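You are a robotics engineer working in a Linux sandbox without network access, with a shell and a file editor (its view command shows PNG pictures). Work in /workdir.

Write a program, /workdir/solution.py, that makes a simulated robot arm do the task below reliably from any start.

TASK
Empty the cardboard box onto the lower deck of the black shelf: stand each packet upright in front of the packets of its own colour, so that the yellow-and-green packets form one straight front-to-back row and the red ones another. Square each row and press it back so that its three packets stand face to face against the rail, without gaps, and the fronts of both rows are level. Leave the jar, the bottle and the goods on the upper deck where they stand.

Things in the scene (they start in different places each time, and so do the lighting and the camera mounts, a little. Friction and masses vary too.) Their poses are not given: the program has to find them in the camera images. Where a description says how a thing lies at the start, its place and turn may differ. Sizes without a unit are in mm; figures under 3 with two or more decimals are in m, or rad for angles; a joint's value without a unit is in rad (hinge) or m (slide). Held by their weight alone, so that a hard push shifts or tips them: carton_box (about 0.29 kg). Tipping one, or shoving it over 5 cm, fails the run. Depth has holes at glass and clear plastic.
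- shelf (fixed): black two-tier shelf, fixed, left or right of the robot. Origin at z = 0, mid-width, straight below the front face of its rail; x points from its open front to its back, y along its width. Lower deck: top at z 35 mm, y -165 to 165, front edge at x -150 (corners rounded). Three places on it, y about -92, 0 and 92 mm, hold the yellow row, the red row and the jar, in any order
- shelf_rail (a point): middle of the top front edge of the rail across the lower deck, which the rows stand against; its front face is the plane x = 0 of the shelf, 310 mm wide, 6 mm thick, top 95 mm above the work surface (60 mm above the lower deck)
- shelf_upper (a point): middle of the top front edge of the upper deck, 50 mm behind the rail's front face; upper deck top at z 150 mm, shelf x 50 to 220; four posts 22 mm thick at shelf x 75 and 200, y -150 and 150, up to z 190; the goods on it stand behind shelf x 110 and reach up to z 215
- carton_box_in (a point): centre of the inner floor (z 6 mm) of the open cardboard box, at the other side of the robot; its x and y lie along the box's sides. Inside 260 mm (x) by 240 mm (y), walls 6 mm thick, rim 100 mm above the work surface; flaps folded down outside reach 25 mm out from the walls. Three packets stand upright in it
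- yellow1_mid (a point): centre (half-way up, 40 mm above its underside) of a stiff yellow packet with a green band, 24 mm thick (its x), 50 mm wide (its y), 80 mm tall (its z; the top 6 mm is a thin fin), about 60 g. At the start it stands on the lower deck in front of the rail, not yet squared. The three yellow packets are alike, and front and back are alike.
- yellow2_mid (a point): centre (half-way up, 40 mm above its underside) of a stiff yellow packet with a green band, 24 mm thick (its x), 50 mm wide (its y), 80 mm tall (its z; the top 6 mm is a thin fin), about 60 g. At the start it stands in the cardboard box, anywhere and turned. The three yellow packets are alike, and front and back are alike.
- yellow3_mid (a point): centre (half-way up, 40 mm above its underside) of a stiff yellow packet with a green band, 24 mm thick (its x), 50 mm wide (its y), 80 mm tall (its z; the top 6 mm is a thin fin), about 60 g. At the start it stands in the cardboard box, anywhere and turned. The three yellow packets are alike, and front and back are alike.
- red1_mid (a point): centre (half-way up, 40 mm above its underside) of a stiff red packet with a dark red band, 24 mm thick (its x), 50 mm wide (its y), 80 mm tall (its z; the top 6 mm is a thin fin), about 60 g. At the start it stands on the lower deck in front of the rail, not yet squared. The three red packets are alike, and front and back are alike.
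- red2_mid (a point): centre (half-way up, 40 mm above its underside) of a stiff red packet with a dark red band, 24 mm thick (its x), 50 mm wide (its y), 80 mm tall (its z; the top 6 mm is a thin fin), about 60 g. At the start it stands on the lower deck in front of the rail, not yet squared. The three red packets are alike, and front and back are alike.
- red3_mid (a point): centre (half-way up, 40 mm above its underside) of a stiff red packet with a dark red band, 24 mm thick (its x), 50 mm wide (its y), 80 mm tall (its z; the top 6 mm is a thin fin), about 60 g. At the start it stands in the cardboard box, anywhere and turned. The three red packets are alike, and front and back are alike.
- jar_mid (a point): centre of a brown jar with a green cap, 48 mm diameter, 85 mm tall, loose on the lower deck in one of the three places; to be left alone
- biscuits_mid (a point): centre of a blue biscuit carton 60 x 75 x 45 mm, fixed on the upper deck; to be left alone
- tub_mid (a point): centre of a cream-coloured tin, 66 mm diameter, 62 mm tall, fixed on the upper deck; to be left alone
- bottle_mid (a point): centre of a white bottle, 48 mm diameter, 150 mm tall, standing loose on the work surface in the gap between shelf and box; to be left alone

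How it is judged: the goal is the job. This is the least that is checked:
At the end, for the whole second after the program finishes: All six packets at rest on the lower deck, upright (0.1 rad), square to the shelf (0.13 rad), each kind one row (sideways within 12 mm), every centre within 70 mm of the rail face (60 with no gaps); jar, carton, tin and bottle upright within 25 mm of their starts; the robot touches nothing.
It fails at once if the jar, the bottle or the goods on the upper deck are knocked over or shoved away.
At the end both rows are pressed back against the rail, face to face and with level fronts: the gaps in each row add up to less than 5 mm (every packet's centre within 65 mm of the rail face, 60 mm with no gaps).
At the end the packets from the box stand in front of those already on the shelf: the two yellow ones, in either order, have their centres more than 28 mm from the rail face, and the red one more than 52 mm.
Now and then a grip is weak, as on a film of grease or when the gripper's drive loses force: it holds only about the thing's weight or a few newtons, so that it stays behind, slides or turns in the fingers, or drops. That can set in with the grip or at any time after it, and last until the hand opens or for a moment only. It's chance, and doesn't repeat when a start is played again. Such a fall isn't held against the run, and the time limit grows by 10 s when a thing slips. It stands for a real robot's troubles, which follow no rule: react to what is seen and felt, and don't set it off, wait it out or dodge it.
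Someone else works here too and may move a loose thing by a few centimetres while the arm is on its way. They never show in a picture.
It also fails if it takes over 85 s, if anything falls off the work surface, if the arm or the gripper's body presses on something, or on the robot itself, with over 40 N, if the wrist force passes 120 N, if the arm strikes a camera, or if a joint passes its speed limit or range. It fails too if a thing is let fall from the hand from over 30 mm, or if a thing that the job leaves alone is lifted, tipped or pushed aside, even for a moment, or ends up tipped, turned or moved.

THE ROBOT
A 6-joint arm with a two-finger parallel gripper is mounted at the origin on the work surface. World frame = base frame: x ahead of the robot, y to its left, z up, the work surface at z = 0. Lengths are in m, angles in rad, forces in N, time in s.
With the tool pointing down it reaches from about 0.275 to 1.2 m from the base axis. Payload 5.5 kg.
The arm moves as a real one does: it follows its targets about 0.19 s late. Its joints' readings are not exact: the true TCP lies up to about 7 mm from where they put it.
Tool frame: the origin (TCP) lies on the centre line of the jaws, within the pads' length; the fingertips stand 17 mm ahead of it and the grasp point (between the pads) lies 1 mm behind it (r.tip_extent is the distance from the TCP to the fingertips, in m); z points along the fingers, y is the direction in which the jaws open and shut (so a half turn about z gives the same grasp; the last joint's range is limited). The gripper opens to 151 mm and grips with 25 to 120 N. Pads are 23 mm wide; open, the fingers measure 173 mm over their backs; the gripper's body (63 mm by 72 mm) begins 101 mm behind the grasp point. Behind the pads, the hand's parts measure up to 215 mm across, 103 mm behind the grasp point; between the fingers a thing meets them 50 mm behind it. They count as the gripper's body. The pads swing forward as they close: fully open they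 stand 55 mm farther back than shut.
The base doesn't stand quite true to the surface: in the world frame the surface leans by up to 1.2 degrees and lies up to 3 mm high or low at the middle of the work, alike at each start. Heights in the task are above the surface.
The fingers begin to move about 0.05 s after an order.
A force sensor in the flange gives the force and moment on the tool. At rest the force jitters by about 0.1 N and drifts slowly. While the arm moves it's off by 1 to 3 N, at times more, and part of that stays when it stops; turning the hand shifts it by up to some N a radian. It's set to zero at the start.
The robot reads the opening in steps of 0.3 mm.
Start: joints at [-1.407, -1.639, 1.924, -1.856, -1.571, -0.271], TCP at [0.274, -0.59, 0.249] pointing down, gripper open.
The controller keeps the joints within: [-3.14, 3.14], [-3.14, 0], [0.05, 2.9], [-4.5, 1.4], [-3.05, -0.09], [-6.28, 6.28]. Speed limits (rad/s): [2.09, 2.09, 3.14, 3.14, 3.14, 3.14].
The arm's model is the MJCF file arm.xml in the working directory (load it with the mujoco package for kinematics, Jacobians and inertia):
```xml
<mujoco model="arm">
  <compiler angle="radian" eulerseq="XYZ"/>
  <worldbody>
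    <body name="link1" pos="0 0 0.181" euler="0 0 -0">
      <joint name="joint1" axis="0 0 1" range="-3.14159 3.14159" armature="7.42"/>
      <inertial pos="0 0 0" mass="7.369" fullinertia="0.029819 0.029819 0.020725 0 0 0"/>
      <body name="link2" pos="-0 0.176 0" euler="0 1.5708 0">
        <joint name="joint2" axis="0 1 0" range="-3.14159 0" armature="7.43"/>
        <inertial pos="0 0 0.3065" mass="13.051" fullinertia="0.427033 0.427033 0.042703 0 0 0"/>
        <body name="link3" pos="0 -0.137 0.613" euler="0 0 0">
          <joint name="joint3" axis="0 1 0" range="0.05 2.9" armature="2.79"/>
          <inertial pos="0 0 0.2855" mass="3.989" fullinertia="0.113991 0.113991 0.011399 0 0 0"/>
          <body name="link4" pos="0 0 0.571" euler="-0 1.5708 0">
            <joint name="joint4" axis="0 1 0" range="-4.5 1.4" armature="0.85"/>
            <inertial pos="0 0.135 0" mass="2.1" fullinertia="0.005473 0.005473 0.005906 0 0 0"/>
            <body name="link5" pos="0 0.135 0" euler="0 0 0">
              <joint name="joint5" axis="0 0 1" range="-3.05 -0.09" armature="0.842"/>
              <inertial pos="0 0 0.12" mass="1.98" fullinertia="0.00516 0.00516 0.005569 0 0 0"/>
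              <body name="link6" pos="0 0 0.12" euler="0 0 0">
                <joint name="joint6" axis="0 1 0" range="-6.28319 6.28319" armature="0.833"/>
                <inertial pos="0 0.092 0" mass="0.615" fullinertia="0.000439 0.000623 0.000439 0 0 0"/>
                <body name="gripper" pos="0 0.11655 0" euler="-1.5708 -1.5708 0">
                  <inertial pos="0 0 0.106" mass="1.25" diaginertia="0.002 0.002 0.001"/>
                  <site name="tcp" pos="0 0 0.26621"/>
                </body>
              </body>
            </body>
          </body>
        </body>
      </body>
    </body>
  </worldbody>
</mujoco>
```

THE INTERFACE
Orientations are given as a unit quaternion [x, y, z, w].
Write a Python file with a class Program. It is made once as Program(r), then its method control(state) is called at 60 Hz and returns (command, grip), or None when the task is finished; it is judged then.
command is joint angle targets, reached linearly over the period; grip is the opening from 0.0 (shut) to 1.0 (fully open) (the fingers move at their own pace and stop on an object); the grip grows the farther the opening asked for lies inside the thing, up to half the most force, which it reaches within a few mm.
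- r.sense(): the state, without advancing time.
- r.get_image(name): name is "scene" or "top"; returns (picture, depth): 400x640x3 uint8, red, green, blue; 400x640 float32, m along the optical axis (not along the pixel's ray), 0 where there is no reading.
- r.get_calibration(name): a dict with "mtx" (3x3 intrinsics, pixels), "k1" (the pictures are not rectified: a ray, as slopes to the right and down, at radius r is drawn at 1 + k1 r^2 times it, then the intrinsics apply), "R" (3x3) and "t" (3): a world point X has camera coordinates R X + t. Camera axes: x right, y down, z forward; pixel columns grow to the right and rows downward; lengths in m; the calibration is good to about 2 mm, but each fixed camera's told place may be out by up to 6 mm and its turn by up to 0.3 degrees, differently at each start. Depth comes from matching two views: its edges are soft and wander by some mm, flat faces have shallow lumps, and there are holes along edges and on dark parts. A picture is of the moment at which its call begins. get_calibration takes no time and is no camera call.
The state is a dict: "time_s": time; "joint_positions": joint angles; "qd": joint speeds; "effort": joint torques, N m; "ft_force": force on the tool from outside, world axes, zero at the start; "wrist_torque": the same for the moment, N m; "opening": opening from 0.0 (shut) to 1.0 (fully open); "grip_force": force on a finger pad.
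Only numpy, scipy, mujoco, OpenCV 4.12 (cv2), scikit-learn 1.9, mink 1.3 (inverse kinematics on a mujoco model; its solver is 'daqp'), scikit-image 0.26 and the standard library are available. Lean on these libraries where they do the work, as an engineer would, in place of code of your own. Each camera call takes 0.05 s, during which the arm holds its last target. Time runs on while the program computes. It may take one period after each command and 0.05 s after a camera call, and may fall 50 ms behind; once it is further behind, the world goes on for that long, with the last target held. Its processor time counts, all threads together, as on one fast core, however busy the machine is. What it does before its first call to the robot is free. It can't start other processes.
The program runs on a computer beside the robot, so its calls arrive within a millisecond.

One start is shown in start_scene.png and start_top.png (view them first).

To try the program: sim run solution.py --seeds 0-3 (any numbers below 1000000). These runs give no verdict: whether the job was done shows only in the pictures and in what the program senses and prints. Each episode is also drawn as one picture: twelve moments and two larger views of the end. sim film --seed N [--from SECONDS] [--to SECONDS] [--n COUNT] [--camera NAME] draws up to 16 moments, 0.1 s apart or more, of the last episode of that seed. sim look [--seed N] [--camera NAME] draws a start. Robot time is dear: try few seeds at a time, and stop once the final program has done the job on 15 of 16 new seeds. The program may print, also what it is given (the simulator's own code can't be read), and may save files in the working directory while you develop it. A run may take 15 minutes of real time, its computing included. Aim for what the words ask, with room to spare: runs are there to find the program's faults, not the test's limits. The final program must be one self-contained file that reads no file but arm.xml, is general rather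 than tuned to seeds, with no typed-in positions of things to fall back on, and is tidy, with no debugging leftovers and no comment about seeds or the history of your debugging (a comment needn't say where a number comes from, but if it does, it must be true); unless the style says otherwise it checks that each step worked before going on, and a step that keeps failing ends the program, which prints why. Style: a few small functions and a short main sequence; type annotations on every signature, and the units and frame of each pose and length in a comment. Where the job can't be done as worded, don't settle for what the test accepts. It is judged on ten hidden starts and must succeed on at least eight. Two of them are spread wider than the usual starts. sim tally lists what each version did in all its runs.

View /workdir/start_scene.png

View /workdir/start_top.png

```bash
cd /workdir; ls -la; cat arm.xml; sim --help; sim run --help; sim film --help; sim look --help; nproc; python -V
```

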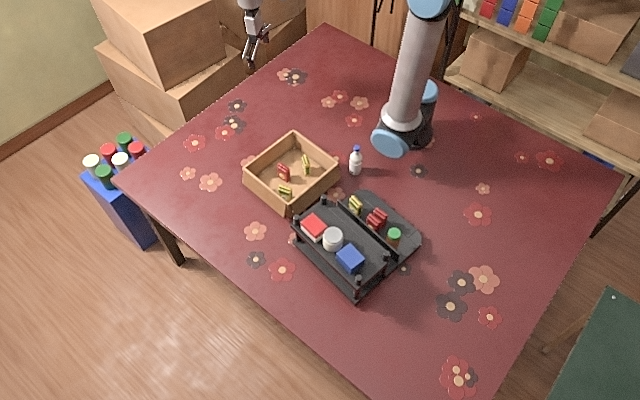

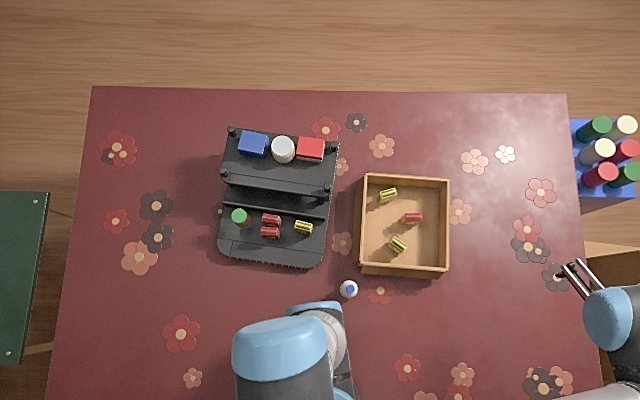

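```text
total 776
drwxr-xr-x  3 agent agent   4096 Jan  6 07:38 .
drwxr-xr-x 23 root  root    4096 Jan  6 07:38 ..
-rw-r--r--  1 agent agent   1917 Jan  1  1970 arm.xml
drwxr-xr-x  2 agent agent   4096 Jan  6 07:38 pics
-rw-r--r--  1 agent agent 411019 Jan  1  1970 start_scene.png
-rw-r--r--  1 agent agent 363636 Jan  1  1970 start_top.png
<mujoco model="arm">
  <compiler angle="radian" eulerseq="XYZ"/>
  <worldbody>
    <body name="link1" pos="0 0 0.181" euler="0 0 -0">
      <joint name="joint1" axis="0 0 1" range="-3.14159 3.14159" armature="7.42"/>
      <inertial pos="0 0 0" mass="7.369" fullinertia="0.029819 0.029819 0.020725 0 0 0"/>
      <body name="link2" pos="-0 0.176 0" euler="0 1.5708 0">
        <joint name="joint2" axis="0 1 0" range="-3.14159 0" armature="7.43"/>
        <inertial pos="0 0 0.3065" mass="13.051" fullinertia="0.427033 0.427033 0.042703 0 0 0"/>
        <body name="link3" pos="0 -0.137 0.613" euler="0 0 0">
          <joint name="joint3" axis="0 1 0" range="0.05 2.9" armature="2.79"/>
          <inertial pos="0 0 0.2855" mass="3.989" fullinertia="0.113991 0.113991 0.011399 0 0 0"/>
          <body name="link4" pos="0 0 0.571" euler="-0 1.5708 0">
            <joint name="joint4" axis="0 1 0" range="-4.5 1.4" armature="0.85"/>
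            <inertial pos="0 0.135 0" mass="2.1" fullinertia="0.005473 0.005473 0.005906 0 0 0"/>
            <body name="link5" pos="0 0.135 0" euler="0 0 0">
              <joint name="joint5" axis="0 0 1" range="-3.05 -0.09" armature="0.842"/>
              <inertial pos="0 0 0.12" mass="1.98" fullinertia="0.00516 0.00516 0.005569 0 0 0"/>
              <body name="link6" pos="0 0 0.12" euler="0 0 0">
                <joint name="joint6" axis="0 1 0" range="-6.28319 6.28319" armature="0.833"/>
                <inertial pos="0 0.092 0" mass="0.615" fullinertia="0.000439 0.000623 0.000439 0 0 0"/>
                <body name="gripper" pos="0 0.11655 0" euler="-1.5708 -1.5708 0">
                  <inertial pos="0 0 0.106" mass="1.25" diaginertia="0.002 0.002 0.001"/>
                  <site name="tcp" pos="0 0 0.26621"/>
                </body>
              </body>
            </body>
          </body>
        </body>
      </body>
    </body>
  </worldbody>
</mujoco>usage: sim [-h] {run,look,film,tally} ...

positional arguments:
  {run,look,film,tally}

options:
  -h, --help            show this help message and exit
usage: sim run [-h] [--seeds SEEDS] [--film] program

positional arguments:
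  program

options:
  -h, --help     show this help message and exit
  --seeds SEEDS
  --film
usage: sim film [-h] [--seed SEED] [--from START] [--to STOP] [--n N]
                [--camera CAMERA]

options:
  -h, --help       show this help message and exit
  --seed SEED
  --from START
  --to STOP
  --n N
  --camera CAMERA
usage: sim look [-h] [--seed SEED] [--camera CAMERA]

options:
  -h, --help       show this help message and exit
  --seed SEED
  --camera CAMERA
4
Python 3.13.15
```

```bash
cd /workdir; mkdir -p data; cat > grab.py <<'E'
import numpy as np, pickle, time, os
class Program:
    def __init__(s, r):
        s.r=r
        d={'state':r.sense(),'tip':r.tip_extent}
        for n in ('top','scene'):
            d[n]=[r.get_image(n) for _ in range(4)]
            d[n+'_cal']=r.get_calibration(n)
        k=len(os.listdir('data'))
        pickle.dump(d,open(f'data/g{k}.pkl','wb'))
        print(k,d['state'],d['top_cal'],d['scene_cal'],[a for a in dir(r) if a[0]!='_'])
    def control(s,st): return None
E
sim run grab.py --seeds 0-0; ls data pics; sim look --seed 1; sim tally
```

```text
seed 0: ran (1.7 s)
  peaks (forces smoothed over 0.04 s; joint_speed as a share of its limit): {'wrist_N': 0.05, 'joint_speed': 0.0}
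  printed:
    0 {'time_s': 0.0, 'joint_positions': array([-1.40701776, -1.63870972,  1.92423401, -1.85629342, -1.57080054,
           -0.27104626]), 'qd': array([ 4.28913759e-04, -4.82227818e-04, -1.41741539e-03, -2.11445282e-06,
           -1.22072236e-03, -2.91559827e-05]), 'effort': array([ 4.02113517e-01, -4.19376799e+01, -4.68844878e+01, -4.50316541e+00,
           -2.61772682e-02,  1.19751869e-02]), 'ft_force': array([0., 0., 0.]), 'wrist_torque': array([-6.54617779e-05, -9.21068128e-04,  5.57163690e-04]), 'grip_force': 0.0, 'opening': 0.9992307692307694} {'mtx': array([[437.53155294,   0.        , 321.58658289],
           [  0.        , 437.53155294, 198.70238713],
           [  0.        ,   0.        ,   1.        ]]), 'k1': 0.04113594483277598, 'R': array([[-0.02402887, -0.99963073,  0.01268959],
           [-0.97682003,  0.02077602, -0.21305161],
           [ 0.2127093 , -0.01751483, -0.97695854]]), 't': array([0.00530006, 0.56638706, 1.26393328])} {'mtx': array([[467.52314011,   0.        , 330.87711804],
           [  0.        , 467.52314011, 202.11206468],
           [  0.        ,   0.        ,   1.        ]]), 'k1': 0.02334141736839638, 'R': array([[-0.64581048,  0.76345282, -0.0082838 ],
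           [ 0.63973643,  0.53517211, -0.55165942],
           [-0.41673268, -0.36156688, -0.83402834]]), 't': array([ 0.33630324, -0.28359211,  2.03879648])} ['MotionError', 'get_calibration', 'get_image', 'sense', 'tip_extent']
1 run
data:
g0.pkl

pics:
picture: /workdir/pics/look_1.png
version 1, grab.py: 1 runs, on seeds 0; peak wrist force 0 N, highest fall 0 mm, largest shift of a thing to be left alone 0 mm
The program as it stands hasn't run.
```

View /workdir/pics/look_1.png

```bash
cd /workdir; sim run grab.py --seeds 1-7 | grep -v '^   ' ; ls data pics; cat > view.py <<'E'
import pickle,cv2,numpy as np,sys
d=pickle.load(open(f'data/g{sys.argv[1]}.pkl','rb'))
rows=[]
for n,(x0,y0) in (('top',(190,110)),('scene',(200,110))):
    im,dp=d[n][0]
    c=im[y0:y0+200,x0:x0+280,::-1]; z=dp[y0:y0+200,x0:x0+280]
    cal=d[n+'_cal'];K=cal['mtx']
    v,u=np.mgrid[:400,:640]
    x=(u-K[0,2])/K[0,0];y=(v-K[1,2])/K[1,1];r2=x*x+y*y;s=1/(1+cal['k1']*r2)
    P=(np.dstack([x*s*dp,y*s*dp,dp])-cal['t'])@cal['R']
    h=P[y0:y0+200,x0:x0+280,2]
    zz=cv2.applyColorMap(np.clip((h+.02)/.2*255,0,255).astype('uint8'),cv2.COLORMAP_TURBO);zz[z==0]=0
    rows.append(np.hstack([cv2.resize(a,None,fx=3.5,fy=3.5,interpolation=cv2.INTER_NEAREST) for a in (c,zz)]))
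cv2.imwrite('v.png',np.vstack(rows))
E
python view.py 0
```

View /workdir/v.png

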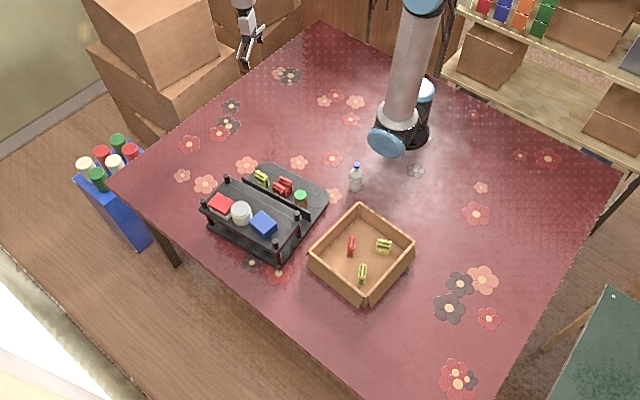

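```text
seed 1: ran (1.7 s)
  peaks (forces smoothed over 0.04 s; joint_speed as a share of its limit): {'wrist_N': 0.05, 'joint_speed': 0.0}
  printed:
seed 2: ran (1.7 s)
  peaks (forces smoothed over 0.04 s; joint_speed as a share of its limit): {'wrist_N': 0.05, 'joint_speed': 0.0}
  printed:
seed 3: ran (1.7 s)
  peaks (forces smoothed over 0.04 s; joint_speed as a share of its limit): {'wrist_N': 0.05, 'joint_speed': 0.0}
  printed:
seed 4: ran (1.7 s)
  peaks (forces smoothed over 0.04 s; joint_speed as a share of its limit): {'wrist_N': 0.05, 'joint_speed': 0.0}
  printed:
seed 5: ran (1.7 s)
  peaks (forces smoothed over 0.04 s; joint_speed as a share of its limit): {'wrist_N': 0.05, 'joint_speed': 0.0}
  printed:
seed 6: ran (1.7 s)
  peaks (forces smoothed over 0.04 s; joint_speed as a share of its limit): {'wrist_N': 0.05, 'joint_speed': 0.0}
  printed:
seed 7: ran (1.7 s)
  peaks (forces smoothed over 0.04 s; joint_speed as a share of its limit): {'wrist_N': 0.05, 'joint_speed': 0.0}
  printed:
7 run
data:
g0.pkl
g1.pkl
g2.pkl
g3.pkl
g4.pkl
g5.pkl
g6.pkl
g7.pkl

pics:
look_1.png
```

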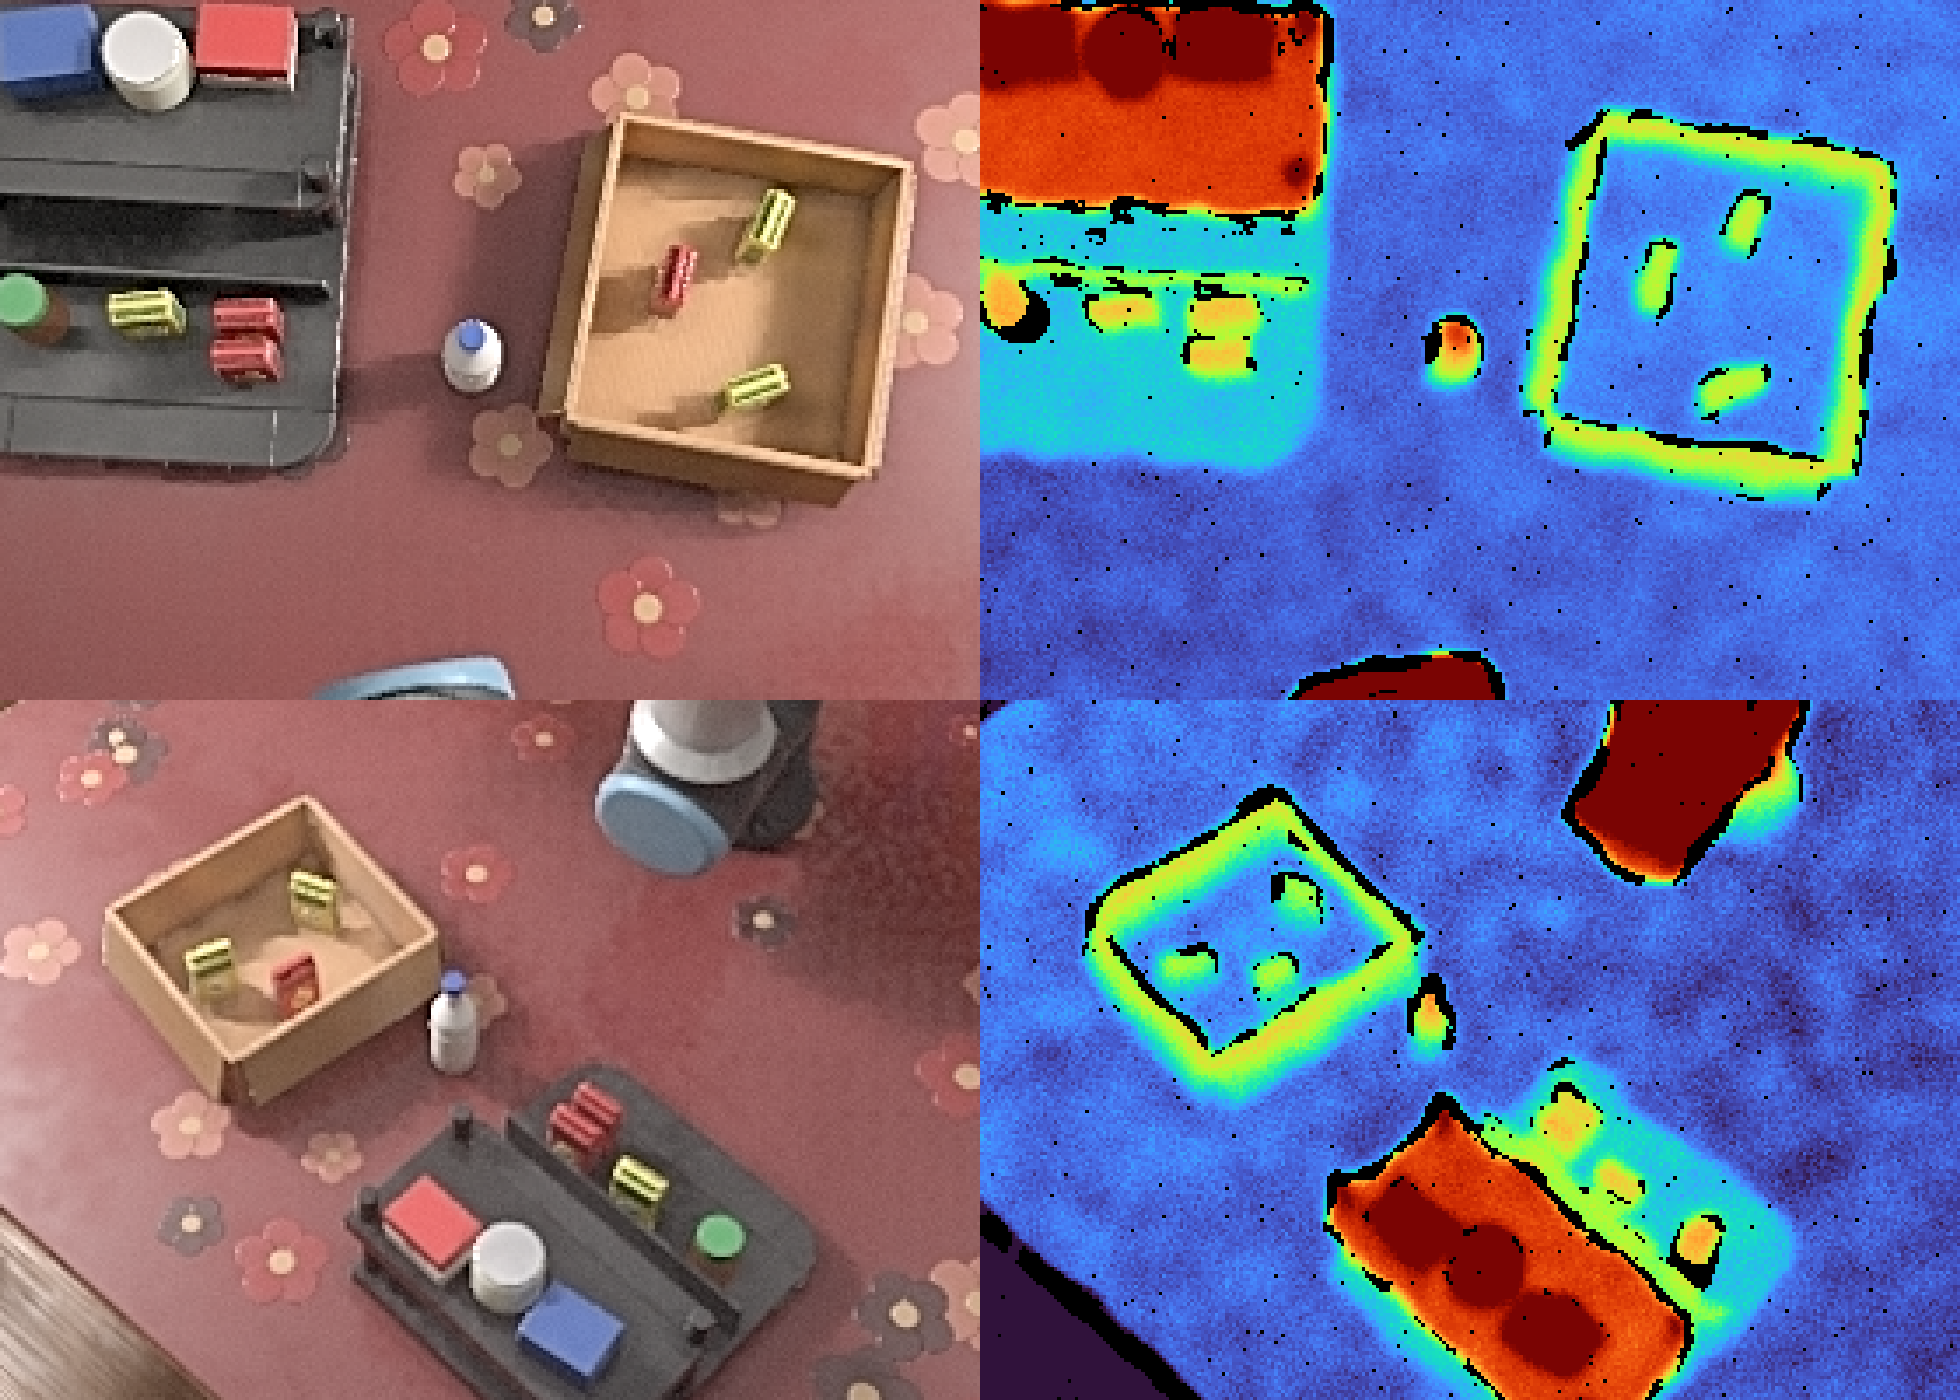

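```bash
cd /workdir; cat > v2.py <<'E'
import pickle,cv2,numpy as np,sys
t=[]
for k in range(8):
    d=pickle.load(open(f'data/g{k}.pkl','rb'))
    im=np.mean([a for a,b in d['top']],0).astype('uint8')
    t.append(cv2.resize(im[110:320,170:490,::-1],None,fx=3,fy=3,interpolation=cv2.INTER_CUBIC))
    c=d['top_cal'];print(-c['R'].T@c['t'],c['mtx'][0,0],c['k1'],-d['scene_cal']['R'].T@d['scene_cal']['t'],d['tip'])
    D=np.array([b for a,b in d['top']]);ok=(D>0).all(0)
    print(' depth temporal',np.median(D.std(0)[ok]), 'rgb',np.array([a for a,b in d['top']]).std(0).mean())
cv2.imwrite('v.png',np.vstack([np.hstack(t[i:i+2]) for i in (0,2)]))
cv2.imwrite('w.png',np.vstack([np.hstack(t[i:i+2]) for i in (4,6)]))
E
python v2.py
```

View /workdir/v.png

View /workdir/w.png

```text
[0.28453521 0.01566841 1.35541283] 437.5315529352784 0.04113594483277598 [1.24824548 0.63218021 1.54675364] 0.017
 depth temporal 0.0029981069 rgb 1.7709190967893416
[0.26689183 0.02655673 1.37619487] 437.5315529352784 0.04113594483277598 [1.25128973 0.61018986 1.5087258 ] 0.017
 depth temporal 0.0031186366 rgb 1.751172139872427
[0.29130959 0.02680885 1.38257198] 437.5315529352784 0.04113594483277598 [1.26686184 0.62270284 1.53406133] 0.017
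 depth temporal 0.0030788714 rgb 1.7823468472084762
[0.27828696 0.0435908  1.3813227 ] 437.5315529352784 0.04113594483277598 [1.26764712 0.63812261 1.53255867] 0.017
 depth temporal 0.0031250967 rgb 1.8247542925717959
[0.26792498 0.01350651 1.37978796] 437.5315529352784 0.04113594483277598 [1.26443683 0.64777731 1.53330722] 0.017
 depth temporal 0.0031636418 rgb 1.8027986745650748
[0.27690417 0.03826407 1.36714441] 437.5315529352784 0.04113594483277598 [1.25466915 0.61976387 1.53285501] 0.017
 depth temporal 0.0030246018 rgb 1.7530590048860097
[0.26379265 0.01688933 1.36033453] 437.5315529352784 0.04113594483277598 [1.24275002 0.61441154 1.50794476] 0.017
 depth temporal 0.0031138756 rgb 1.8377696840915312
[0.3040531  0.01230693 1.37012371] 437.5315529352784 0.04113594483277598 [1.24995662 0.62626981 1.5393942 ] 0.017
 depth temporal 0.0030375277 rgb 1.9123886515377069
```

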